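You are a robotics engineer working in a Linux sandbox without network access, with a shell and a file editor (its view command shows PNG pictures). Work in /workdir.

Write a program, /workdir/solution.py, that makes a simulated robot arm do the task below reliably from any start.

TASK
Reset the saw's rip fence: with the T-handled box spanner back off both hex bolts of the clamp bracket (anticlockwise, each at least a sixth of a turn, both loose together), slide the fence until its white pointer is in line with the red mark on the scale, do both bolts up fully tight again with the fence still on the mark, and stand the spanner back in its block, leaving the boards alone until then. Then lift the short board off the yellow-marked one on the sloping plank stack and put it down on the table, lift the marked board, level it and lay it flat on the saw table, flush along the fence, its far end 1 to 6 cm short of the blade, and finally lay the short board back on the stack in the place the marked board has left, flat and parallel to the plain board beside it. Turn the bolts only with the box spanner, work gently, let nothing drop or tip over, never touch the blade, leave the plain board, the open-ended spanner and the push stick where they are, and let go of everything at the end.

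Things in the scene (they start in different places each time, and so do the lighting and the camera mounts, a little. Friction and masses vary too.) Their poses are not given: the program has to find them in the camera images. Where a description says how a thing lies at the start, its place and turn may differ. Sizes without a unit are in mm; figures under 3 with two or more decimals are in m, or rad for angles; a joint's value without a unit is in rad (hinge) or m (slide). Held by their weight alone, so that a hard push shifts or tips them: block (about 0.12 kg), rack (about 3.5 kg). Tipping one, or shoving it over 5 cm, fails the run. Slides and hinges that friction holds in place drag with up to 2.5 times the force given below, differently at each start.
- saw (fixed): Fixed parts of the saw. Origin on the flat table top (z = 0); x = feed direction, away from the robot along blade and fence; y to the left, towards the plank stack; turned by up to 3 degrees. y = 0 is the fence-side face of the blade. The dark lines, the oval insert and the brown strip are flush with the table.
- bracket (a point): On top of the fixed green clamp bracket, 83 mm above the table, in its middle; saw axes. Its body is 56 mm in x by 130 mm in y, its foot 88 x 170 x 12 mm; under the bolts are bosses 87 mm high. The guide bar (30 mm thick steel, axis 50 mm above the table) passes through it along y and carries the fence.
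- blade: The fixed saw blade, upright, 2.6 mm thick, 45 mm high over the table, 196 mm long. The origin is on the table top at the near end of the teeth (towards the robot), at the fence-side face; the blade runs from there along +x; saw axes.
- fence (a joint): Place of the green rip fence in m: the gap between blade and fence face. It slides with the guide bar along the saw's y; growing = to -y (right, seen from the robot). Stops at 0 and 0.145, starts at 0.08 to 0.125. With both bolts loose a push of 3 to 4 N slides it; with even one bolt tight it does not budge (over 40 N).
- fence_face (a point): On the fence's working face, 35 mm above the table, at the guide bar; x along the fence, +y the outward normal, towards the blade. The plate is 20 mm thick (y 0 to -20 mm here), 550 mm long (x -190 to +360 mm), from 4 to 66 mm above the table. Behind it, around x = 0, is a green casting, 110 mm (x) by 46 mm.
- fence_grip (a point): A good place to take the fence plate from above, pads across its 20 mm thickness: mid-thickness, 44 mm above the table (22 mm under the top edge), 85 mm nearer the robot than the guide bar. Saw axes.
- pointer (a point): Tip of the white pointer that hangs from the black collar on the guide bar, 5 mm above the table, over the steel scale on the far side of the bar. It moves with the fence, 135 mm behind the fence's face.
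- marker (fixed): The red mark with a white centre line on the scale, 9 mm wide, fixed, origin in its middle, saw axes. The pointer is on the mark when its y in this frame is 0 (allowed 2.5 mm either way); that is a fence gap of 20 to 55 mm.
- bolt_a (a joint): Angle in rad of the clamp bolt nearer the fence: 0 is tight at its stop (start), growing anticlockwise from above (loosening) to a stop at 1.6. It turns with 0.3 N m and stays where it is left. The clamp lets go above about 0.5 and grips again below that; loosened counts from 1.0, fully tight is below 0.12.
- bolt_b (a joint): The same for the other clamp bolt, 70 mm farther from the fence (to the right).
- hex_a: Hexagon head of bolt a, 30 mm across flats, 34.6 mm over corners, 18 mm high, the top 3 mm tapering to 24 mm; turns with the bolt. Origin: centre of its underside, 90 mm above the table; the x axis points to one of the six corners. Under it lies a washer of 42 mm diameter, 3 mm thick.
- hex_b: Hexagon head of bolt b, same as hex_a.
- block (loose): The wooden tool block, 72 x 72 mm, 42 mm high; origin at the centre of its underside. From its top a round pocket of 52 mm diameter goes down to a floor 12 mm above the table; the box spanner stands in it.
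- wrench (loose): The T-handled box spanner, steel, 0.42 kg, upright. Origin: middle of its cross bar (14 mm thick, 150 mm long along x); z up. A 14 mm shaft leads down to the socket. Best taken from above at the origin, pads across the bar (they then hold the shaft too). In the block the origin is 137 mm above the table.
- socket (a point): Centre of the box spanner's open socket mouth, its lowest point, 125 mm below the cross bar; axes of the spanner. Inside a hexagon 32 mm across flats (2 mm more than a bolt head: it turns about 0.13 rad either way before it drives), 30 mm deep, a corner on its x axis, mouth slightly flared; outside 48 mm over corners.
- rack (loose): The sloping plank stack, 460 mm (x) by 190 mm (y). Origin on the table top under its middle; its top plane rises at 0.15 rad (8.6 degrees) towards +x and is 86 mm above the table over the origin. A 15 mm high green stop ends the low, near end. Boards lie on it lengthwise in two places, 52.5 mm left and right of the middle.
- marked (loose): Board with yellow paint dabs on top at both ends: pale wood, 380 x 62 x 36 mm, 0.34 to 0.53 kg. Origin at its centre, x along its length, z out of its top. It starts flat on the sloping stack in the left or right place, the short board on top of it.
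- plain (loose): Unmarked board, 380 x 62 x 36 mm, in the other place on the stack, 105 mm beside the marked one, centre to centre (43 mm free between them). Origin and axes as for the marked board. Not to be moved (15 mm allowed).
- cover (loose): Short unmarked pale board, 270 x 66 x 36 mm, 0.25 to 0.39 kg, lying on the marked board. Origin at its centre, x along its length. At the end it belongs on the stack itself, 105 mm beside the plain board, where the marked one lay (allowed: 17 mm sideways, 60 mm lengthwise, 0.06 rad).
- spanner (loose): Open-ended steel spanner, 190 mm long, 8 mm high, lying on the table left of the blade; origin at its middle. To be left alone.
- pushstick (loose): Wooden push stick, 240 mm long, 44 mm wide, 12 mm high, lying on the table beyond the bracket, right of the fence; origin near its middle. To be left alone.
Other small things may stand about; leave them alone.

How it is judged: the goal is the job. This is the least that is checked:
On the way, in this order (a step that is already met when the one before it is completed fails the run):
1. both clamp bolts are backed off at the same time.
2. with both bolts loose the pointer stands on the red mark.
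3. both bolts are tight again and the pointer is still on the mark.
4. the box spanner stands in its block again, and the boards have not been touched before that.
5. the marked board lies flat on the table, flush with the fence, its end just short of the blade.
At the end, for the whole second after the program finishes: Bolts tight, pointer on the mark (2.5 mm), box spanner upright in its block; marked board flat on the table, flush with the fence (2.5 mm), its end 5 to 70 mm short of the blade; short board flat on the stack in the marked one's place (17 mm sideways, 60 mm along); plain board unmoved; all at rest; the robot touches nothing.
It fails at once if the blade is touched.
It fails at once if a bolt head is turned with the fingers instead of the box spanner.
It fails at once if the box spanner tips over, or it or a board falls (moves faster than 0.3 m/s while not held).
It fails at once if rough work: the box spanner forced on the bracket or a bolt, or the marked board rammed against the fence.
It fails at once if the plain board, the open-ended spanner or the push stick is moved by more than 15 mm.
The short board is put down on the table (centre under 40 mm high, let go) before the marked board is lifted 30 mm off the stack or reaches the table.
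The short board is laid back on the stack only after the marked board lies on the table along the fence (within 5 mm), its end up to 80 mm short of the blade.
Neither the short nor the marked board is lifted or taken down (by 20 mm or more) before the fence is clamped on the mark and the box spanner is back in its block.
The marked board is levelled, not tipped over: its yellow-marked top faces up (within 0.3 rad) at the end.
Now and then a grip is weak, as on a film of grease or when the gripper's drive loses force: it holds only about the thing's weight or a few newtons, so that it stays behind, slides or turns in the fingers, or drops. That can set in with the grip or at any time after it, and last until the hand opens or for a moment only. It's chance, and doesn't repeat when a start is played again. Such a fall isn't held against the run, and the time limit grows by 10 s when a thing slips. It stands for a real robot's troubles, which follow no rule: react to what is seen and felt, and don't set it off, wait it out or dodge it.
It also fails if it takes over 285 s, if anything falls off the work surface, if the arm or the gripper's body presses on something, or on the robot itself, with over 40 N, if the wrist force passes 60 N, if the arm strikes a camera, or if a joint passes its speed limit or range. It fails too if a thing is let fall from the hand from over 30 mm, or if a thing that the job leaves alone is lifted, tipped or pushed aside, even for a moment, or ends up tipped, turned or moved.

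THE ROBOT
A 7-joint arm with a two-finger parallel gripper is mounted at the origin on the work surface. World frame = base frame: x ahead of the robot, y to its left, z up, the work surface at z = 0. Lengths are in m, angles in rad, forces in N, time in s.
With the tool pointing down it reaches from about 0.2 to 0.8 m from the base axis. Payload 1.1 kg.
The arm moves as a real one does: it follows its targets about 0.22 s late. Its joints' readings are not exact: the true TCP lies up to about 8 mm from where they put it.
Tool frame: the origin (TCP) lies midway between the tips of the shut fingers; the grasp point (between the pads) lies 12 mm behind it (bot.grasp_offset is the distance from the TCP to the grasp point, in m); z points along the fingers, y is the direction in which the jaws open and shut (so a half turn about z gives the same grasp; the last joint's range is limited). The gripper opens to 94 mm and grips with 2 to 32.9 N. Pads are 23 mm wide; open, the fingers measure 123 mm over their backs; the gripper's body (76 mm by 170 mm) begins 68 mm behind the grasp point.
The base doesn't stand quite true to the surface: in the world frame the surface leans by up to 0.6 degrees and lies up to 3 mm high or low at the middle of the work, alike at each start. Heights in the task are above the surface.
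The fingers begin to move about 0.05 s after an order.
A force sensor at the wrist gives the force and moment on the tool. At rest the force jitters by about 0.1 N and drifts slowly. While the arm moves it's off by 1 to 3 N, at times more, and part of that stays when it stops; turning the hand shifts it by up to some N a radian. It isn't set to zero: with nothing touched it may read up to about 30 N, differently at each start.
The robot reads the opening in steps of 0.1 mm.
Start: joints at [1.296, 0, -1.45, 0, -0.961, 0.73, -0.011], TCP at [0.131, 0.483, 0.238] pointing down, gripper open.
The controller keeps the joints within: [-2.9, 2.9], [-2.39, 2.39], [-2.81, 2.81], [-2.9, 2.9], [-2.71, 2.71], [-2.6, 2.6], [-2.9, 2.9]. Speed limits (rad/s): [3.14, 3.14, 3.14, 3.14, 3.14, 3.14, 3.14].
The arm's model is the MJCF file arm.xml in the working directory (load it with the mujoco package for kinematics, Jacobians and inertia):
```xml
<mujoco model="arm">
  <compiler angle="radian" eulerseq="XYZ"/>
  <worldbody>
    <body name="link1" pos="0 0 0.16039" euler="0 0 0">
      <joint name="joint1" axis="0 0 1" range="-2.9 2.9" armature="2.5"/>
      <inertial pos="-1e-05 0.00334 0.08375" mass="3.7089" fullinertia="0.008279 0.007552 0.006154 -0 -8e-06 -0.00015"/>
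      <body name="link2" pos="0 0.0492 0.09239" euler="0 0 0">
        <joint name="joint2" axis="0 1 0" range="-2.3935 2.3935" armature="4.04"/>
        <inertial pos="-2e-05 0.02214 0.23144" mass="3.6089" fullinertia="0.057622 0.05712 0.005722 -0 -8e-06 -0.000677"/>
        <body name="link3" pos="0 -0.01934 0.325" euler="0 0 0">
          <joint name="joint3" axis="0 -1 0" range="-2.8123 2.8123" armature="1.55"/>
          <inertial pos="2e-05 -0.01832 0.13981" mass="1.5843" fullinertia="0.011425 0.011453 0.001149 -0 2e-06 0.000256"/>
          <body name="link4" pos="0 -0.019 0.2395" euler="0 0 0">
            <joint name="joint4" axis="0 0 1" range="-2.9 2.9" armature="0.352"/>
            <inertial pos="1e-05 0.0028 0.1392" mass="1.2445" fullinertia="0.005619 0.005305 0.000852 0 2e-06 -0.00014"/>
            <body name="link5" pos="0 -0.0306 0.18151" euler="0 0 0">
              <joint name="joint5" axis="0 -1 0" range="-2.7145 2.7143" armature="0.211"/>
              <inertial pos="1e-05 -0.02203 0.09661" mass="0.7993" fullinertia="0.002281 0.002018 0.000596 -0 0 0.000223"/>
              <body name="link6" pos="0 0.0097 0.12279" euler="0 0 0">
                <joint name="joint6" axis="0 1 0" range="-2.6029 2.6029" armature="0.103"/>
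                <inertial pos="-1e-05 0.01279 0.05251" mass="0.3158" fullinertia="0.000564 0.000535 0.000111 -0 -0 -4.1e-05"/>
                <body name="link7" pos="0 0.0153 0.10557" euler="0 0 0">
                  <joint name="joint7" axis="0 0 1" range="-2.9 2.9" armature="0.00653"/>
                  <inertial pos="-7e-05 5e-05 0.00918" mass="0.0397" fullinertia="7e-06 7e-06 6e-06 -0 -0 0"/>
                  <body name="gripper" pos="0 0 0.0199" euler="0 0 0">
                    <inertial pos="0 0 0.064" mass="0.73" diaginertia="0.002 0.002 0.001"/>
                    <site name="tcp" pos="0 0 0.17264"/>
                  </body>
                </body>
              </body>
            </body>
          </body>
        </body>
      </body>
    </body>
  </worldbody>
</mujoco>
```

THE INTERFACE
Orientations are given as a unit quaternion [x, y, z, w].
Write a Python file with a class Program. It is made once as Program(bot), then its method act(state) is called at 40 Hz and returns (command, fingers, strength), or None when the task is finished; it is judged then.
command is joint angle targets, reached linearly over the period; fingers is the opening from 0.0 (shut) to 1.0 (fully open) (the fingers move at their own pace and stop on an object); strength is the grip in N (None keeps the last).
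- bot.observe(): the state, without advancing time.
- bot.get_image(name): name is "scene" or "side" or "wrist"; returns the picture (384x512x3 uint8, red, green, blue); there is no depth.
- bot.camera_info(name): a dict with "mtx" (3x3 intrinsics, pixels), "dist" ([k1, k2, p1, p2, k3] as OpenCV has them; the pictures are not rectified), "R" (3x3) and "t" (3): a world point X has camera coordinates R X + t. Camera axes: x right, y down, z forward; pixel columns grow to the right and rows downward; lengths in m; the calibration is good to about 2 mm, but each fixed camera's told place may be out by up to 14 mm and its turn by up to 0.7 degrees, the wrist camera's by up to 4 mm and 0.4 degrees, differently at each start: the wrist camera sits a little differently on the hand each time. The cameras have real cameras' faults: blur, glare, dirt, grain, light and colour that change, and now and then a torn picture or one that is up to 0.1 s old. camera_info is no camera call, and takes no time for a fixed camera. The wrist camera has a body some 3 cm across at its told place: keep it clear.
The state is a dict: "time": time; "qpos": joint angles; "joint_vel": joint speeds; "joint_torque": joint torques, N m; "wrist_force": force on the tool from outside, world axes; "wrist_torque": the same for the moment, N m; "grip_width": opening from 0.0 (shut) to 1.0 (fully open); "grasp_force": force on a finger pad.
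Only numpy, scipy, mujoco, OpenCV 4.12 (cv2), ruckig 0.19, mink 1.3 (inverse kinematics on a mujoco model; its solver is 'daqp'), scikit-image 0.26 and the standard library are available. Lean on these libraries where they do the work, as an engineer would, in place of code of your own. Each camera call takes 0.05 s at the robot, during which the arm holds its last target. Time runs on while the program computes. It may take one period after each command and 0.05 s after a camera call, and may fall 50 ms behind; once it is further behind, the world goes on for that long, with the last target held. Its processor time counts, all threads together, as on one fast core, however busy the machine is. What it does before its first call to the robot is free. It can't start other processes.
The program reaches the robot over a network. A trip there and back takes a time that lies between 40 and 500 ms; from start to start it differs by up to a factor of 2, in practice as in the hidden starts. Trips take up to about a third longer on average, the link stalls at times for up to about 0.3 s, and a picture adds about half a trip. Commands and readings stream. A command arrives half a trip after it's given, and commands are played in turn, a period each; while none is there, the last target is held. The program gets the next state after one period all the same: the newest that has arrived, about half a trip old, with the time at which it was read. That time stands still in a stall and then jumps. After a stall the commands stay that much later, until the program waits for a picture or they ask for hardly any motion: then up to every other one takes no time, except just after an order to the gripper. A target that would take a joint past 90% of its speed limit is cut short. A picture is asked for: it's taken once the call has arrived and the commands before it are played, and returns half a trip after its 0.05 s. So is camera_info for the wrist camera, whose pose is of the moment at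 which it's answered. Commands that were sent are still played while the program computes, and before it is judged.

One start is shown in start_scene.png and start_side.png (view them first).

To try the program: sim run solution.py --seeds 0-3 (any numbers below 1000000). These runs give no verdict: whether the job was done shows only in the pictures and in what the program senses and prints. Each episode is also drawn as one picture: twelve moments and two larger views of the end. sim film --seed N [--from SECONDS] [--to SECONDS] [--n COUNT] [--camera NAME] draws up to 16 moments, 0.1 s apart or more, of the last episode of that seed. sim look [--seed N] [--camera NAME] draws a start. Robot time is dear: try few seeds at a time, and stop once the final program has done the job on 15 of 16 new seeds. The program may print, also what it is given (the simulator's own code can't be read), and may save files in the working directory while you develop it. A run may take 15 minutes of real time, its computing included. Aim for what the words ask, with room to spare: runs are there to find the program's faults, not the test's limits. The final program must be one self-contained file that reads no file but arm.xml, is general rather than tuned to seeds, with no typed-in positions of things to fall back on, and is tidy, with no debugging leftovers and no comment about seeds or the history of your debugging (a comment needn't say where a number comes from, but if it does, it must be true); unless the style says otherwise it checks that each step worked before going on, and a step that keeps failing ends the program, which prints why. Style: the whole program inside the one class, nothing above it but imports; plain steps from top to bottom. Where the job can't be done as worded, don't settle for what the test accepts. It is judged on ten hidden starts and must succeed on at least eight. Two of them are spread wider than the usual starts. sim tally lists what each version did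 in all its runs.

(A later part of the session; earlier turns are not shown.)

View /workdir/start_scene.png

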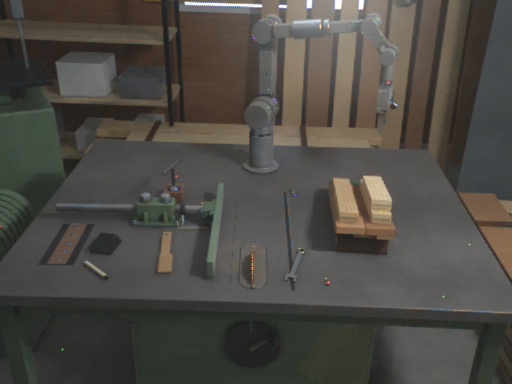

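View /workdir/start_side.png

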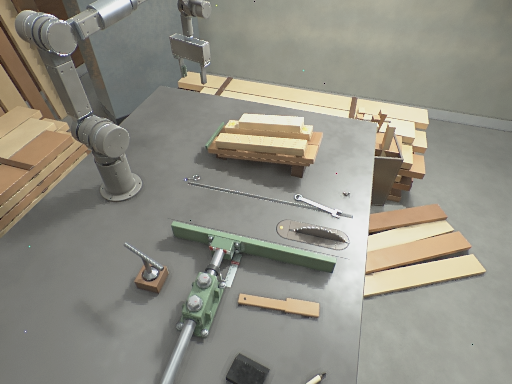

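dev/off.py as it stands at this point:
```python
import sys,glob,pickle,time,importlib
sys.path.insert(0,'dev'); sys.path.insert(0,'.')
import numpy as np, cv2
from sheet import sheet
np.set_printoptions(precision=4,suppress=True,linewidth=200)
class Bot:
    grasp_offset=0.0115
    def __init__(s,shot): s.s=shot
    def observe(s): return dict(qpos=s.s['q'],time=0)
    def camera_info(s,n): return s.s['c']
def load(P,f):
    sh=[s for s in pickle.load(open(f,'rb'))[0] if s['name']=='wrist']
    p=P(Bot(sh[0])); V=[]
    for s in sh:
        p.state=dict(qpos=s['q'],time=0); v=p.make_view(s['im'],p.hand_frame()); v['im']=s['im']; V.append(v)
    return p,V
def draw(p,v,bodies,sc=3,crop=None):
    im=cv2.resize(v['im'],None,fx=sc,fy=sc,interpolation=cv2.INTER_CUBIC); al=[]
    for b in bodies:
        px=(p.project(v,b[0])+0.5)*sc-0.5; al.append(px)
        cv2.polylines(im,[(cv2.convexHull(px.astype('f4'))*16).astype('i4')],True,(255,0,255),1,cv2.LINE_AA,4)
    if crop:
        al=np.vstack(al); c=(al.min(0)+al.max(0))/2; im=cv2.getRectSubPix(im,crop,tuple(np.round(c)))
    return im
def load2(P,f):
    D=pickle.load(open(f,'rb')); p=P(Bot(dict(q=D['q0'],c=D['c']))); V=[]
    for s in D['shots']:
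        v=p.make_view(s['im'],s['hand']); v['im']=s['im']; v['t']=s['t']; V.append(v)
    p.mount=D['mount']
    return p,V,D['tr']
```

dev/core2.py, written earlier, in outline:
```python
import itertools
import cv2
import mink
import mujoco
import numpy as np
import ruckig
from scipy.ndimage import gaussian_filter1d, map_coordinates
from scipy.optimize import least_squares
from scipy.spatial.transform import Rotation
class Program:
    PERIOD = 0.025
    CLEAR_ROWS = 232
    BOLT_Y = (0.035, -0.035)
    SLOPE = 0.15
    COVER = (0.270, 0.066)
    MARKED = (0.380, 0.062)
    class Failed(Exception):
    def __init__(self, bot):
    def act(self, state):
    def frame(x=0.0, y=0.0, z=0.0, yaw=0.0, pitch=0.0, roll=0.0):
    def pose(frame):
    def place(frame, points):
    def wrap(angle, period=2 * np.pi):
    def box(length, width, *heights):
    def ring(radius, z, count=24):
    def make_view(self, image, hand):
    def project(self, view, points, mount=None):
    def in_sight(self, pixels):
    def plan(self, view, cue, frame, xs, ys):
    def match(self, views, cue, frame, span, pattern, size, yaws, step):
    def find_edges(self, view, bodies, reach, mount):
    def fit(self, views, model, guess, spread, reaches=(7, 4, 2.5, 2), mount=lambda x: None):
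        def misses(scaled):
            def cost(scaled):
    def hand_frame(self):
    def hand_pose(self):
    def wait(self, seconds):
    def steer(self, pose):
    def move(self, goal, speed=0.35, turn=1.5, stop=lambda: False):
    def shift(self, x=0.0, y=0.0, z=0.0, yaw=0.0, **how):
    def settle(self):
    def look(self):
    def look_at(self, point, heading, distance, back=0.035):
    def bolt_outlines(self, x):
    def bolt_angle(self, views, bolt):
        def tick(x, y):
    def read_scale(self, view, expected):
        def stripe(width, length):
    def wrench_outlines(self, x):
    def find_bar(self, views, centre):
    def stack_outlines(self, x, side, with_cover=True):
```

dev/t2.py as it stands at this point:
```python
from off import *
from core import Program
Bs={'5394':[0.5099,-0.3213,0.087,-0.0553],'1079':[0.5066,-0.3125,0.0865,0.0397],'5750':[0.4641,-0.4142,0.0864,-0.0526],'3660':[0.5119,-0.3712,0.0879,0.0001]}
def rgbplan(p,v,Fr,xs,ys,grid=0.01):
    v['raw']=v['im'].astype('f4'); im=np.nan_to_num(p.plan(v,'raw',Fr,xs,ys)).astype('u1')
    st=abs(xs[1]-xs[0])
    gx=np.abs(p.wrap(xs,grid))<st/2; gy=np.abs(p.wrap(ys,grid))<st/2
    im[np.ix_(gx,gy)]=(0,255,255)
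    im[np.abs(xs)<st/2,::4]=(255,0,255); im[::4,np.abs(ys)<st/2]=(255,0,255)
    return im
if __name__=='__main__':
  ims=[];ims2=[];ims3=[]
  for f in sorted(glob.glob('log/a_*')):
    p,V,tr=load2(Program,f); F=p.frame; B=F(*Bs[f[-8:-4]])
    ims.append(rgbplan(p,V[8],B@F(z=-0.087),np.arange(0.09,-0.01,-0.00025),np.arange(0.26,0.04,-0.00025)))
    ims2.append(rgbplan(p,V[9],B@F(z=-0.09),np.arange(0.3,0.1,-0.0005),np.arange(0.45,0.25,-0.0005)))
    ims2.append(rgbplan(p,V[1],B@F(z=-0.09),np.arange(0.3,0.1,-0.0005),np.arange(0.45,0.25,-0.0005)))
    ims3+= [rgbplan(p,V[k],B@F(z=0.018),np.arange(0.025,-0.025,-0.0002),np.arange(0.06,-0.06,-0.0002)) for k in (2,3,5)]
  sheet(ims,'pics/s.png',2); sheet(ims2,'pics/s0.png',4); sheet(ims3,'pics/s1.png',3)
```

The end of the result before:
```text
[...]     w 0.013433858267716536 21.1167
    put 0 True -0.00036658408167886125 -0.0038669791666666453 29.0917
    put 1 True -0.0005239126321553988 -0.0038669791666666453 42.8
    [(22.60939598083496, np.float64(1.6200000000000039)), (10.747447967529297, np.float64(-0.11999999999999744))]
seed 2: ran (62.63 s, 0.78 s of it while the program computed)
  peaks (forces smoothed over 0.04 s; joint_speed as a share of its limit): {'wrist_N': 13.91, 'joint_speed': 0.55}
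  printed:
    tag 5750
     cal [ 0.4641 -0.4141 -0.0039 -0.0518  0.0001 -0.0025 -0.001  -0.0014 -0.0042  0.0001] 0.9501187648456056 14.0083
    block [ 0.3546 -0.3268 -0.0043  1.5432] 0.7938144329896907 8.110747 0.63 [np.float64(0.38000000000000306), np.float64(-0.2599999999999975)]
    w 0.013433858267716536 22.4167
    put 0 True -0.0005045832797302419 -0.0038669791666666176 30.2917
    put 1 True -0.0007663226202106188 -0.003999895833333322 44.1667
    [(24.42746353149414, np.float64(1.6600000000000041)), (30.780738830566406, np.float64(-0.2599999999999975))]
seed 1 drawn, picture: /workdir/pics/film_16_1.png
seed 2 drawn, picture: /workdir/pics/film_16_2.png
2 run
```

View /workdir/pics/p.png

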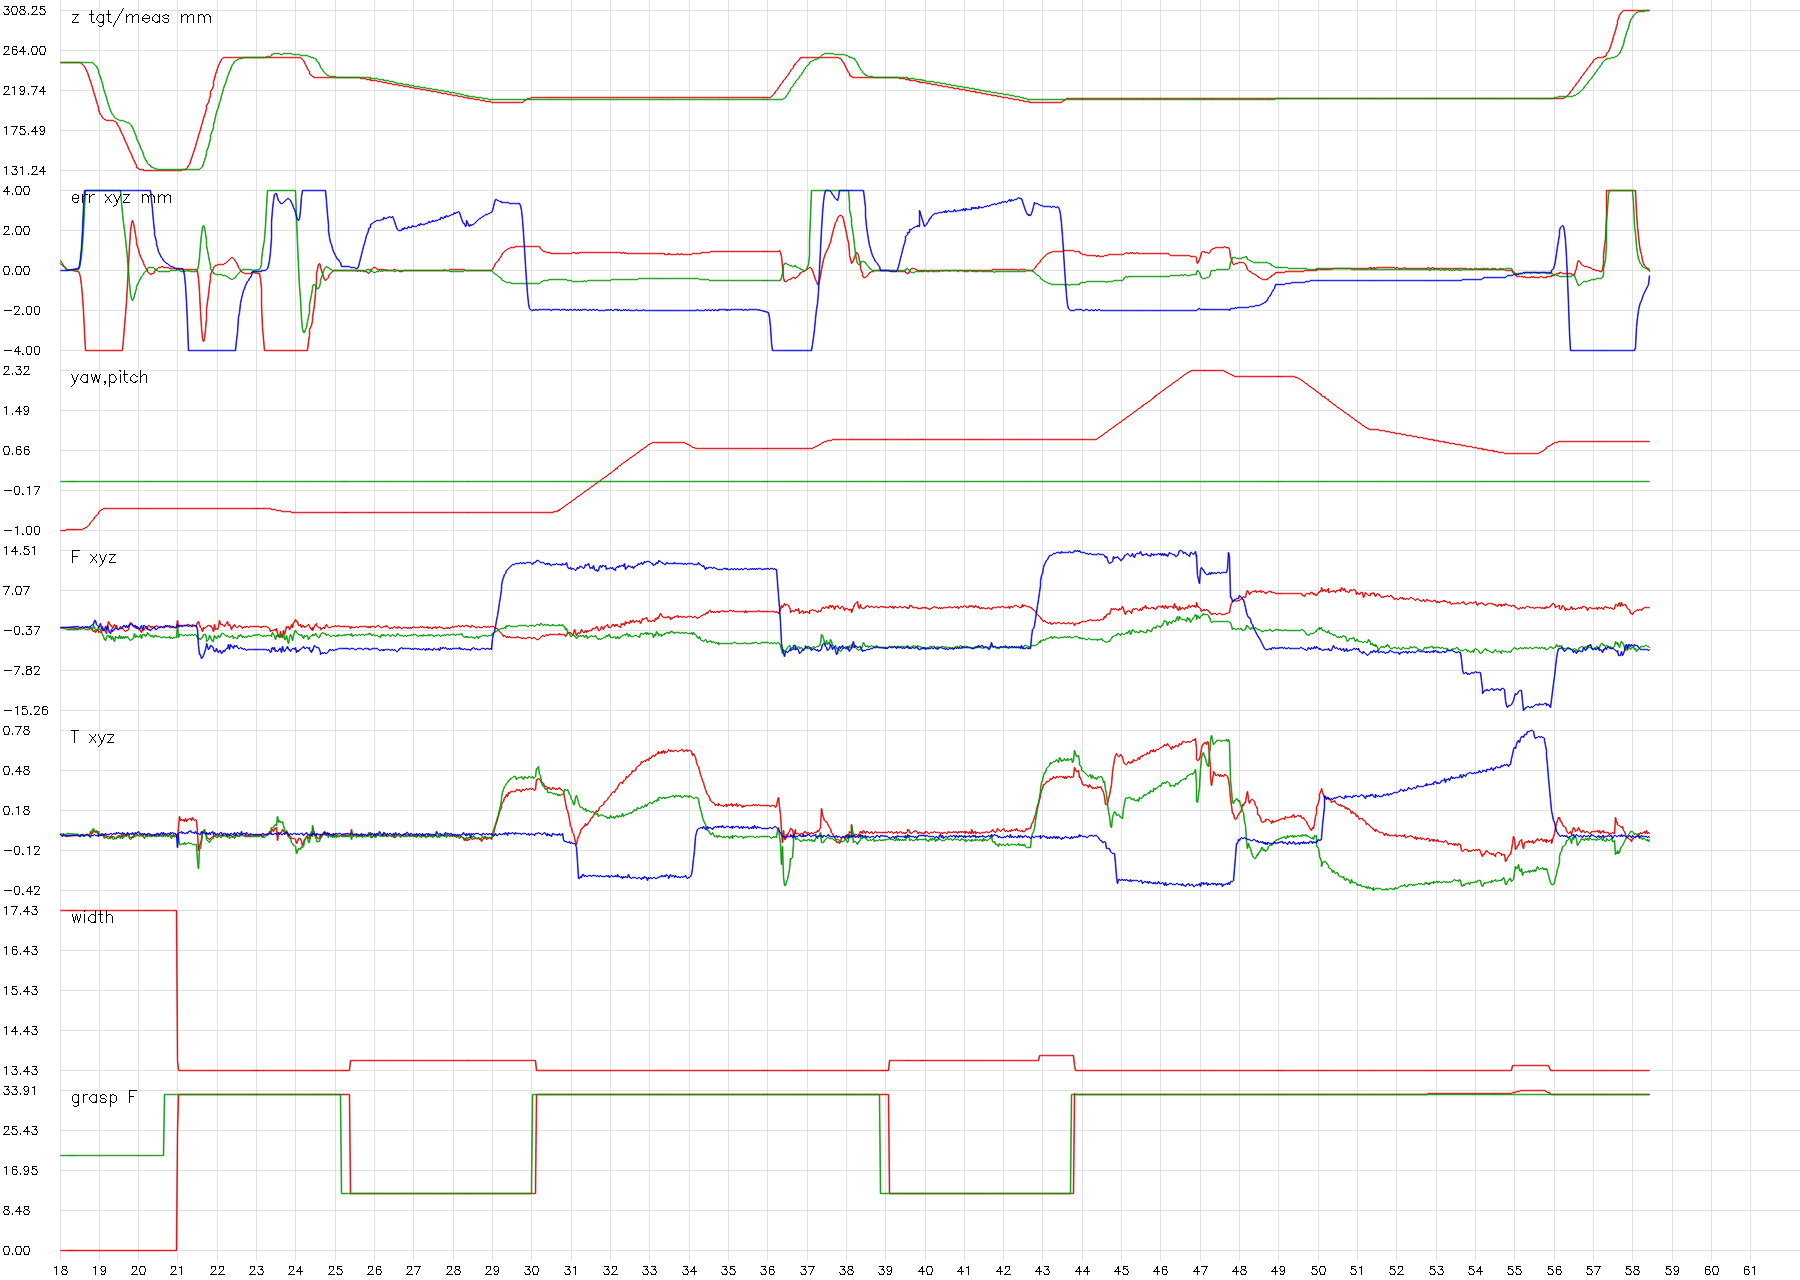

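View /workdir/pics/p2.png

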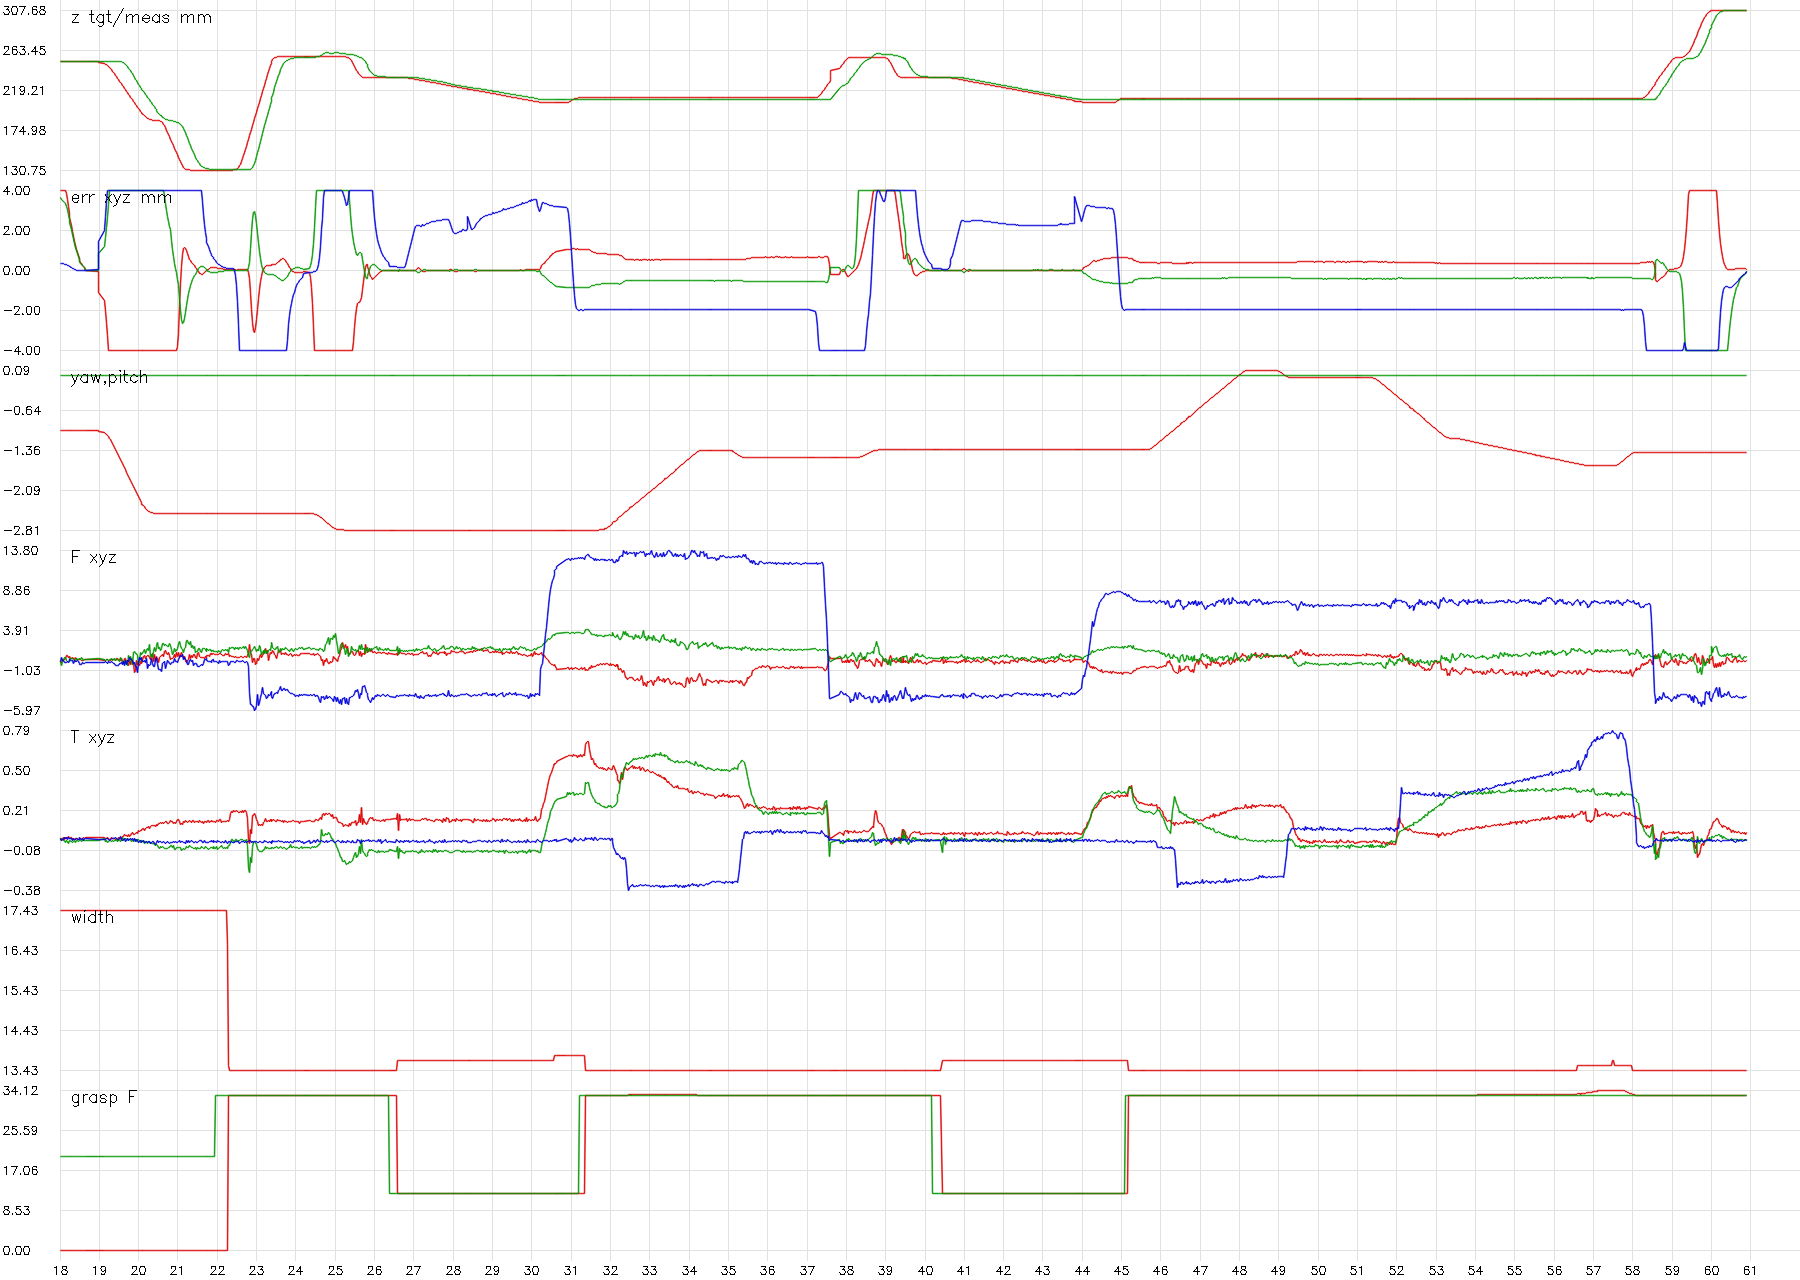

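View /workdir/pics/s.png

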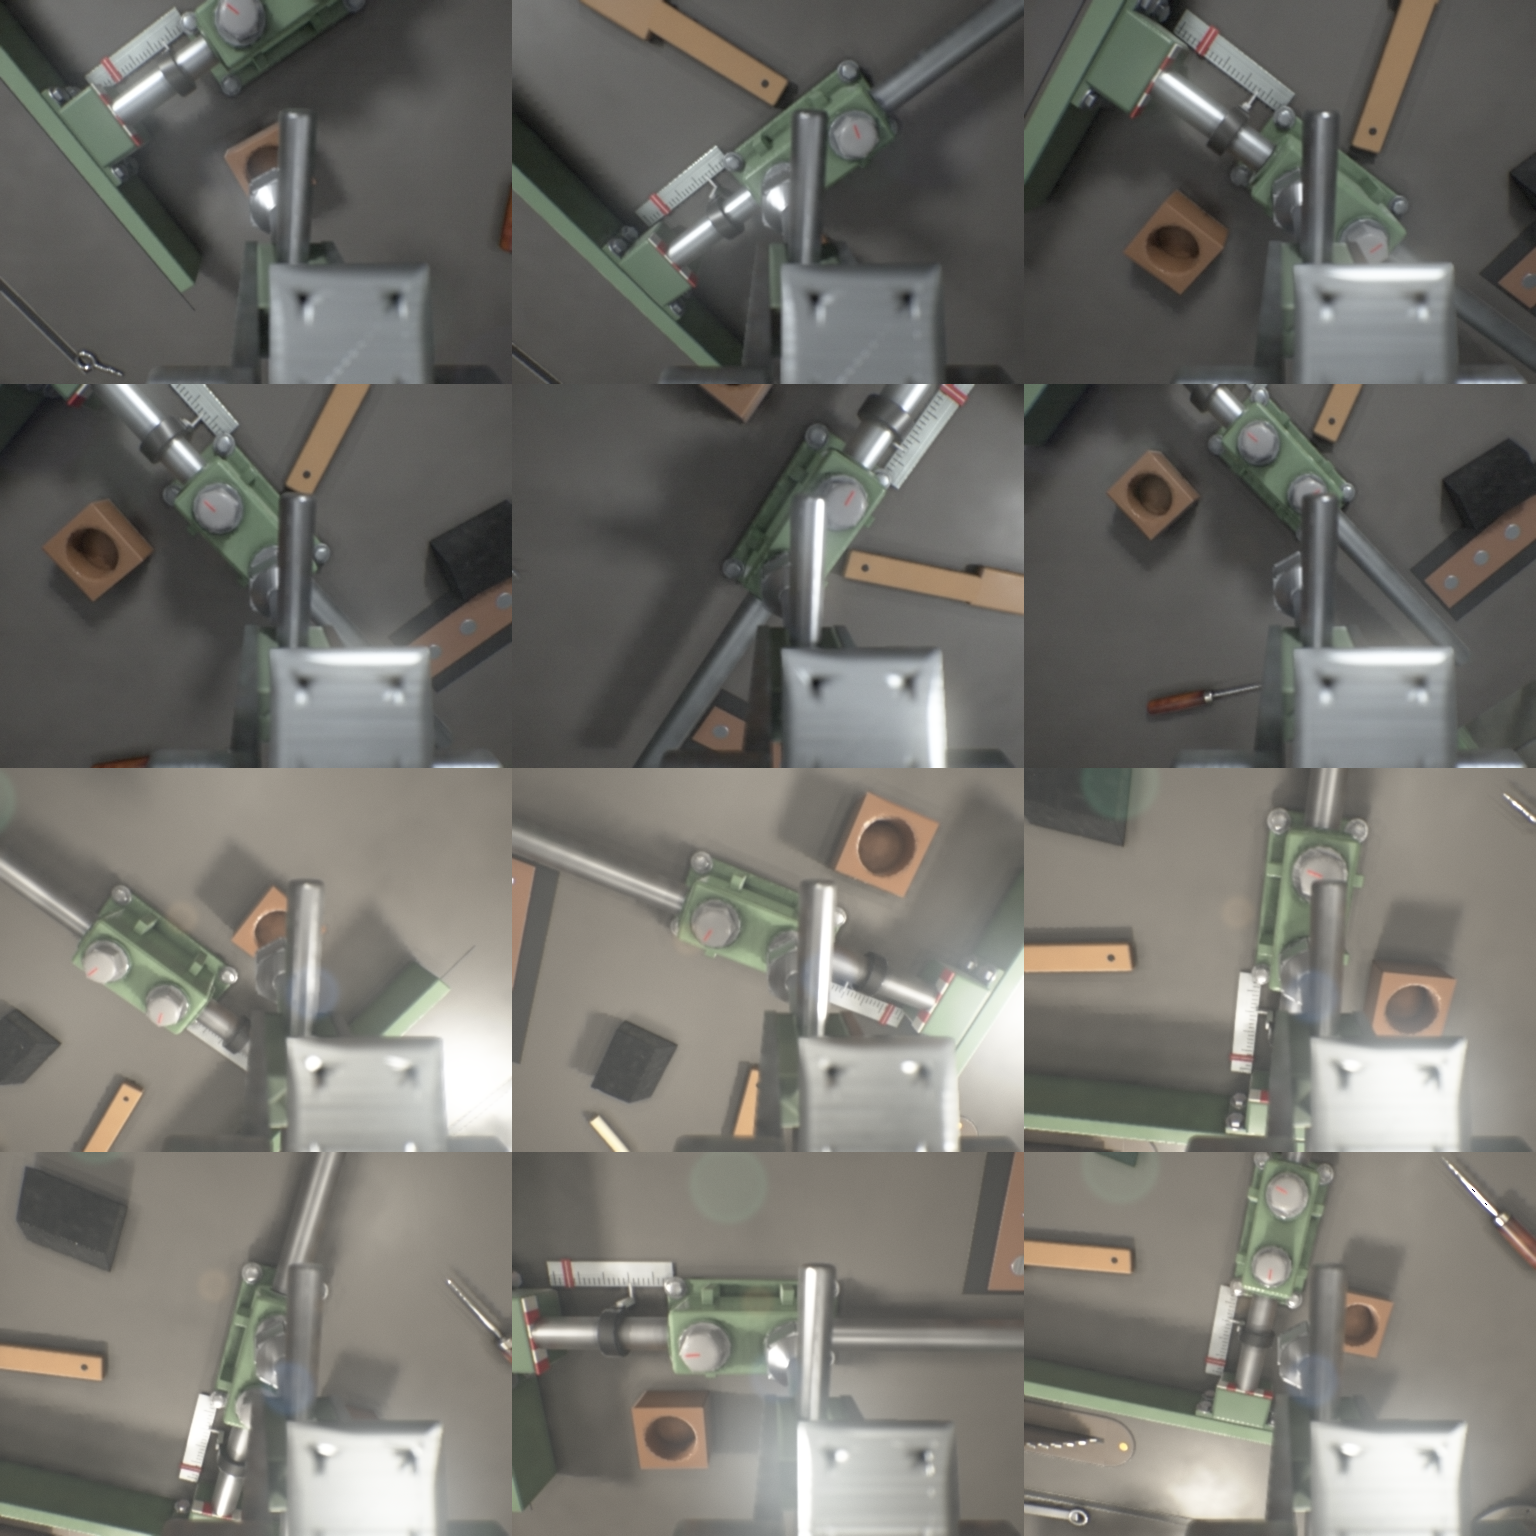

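```bash
cd /workdir; cat > dev/t4.py <<'E'
from off import *
from core2 import Program
from t2 import Bs
for f in sorted(glob.glob('log/a_*')):
    p,V,tr=load2(Program,f); F=p.frame; p.saw=F(*Bs[f[-8:-4]])@F(z=-0.09)
    fy={'1079':0.1103,'3660':0.1023,'5394':0.1103,'5750':0.1233}[f[-8:-4]]+0.135
    m=lambda x:[(p.place(p.saw@F(0,fy-0.02-x[3]/2+x[1],x[0]),p.box(x[2],x[3],0)),'rgb',0)]
    print(p.fit([V[3],V[5],V[8],V[7],V[1]],m,[0.075,0,0.056,0.044],[0.01,0.003,0.005,0.005]))
    m=lambda x:[(p.place(p.saw@F(0.085,fy-0.01+x[1],x[0],x[2]),p.box(0.55,0.02,0)),'rgb',0)]
    print('  fence',p.fit([V[8],V[9]],m,[0.066,0,0],[0.0005,0.003,0.01]))
E
python dev/t4.py
```

```text
(array([0.0679, 0.0008, 0.0628, 0.0462]), np.float64(0.7981366459627329))
  fence (array([ 0.0664, -0.0003, -0.0054]), np.float64(0.891566265060241))
(array([0.067 , 0.0009, 0.0674, 0.0463]), np.float64(0.7101910828025477))
  fence (array([ 0.0662,  0.0003, -0.0011]), np.float64(0.8571428571428571))
(array([0.069 , 0.0003, 0.0659, 0.0453]), np.float64(0.7402135231316725))
  fence (array([ 0.0662,  0.0004, -0.0045]), np.float64(0.6352941176470588))
(array([0.0668, 0.0006, 0.0679, 0.0462]), np.float64(0.7993527508090615))
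  fence (array([0.066 , 0.0003, 0.0012]), np.float64(0.8928571428571429))
```

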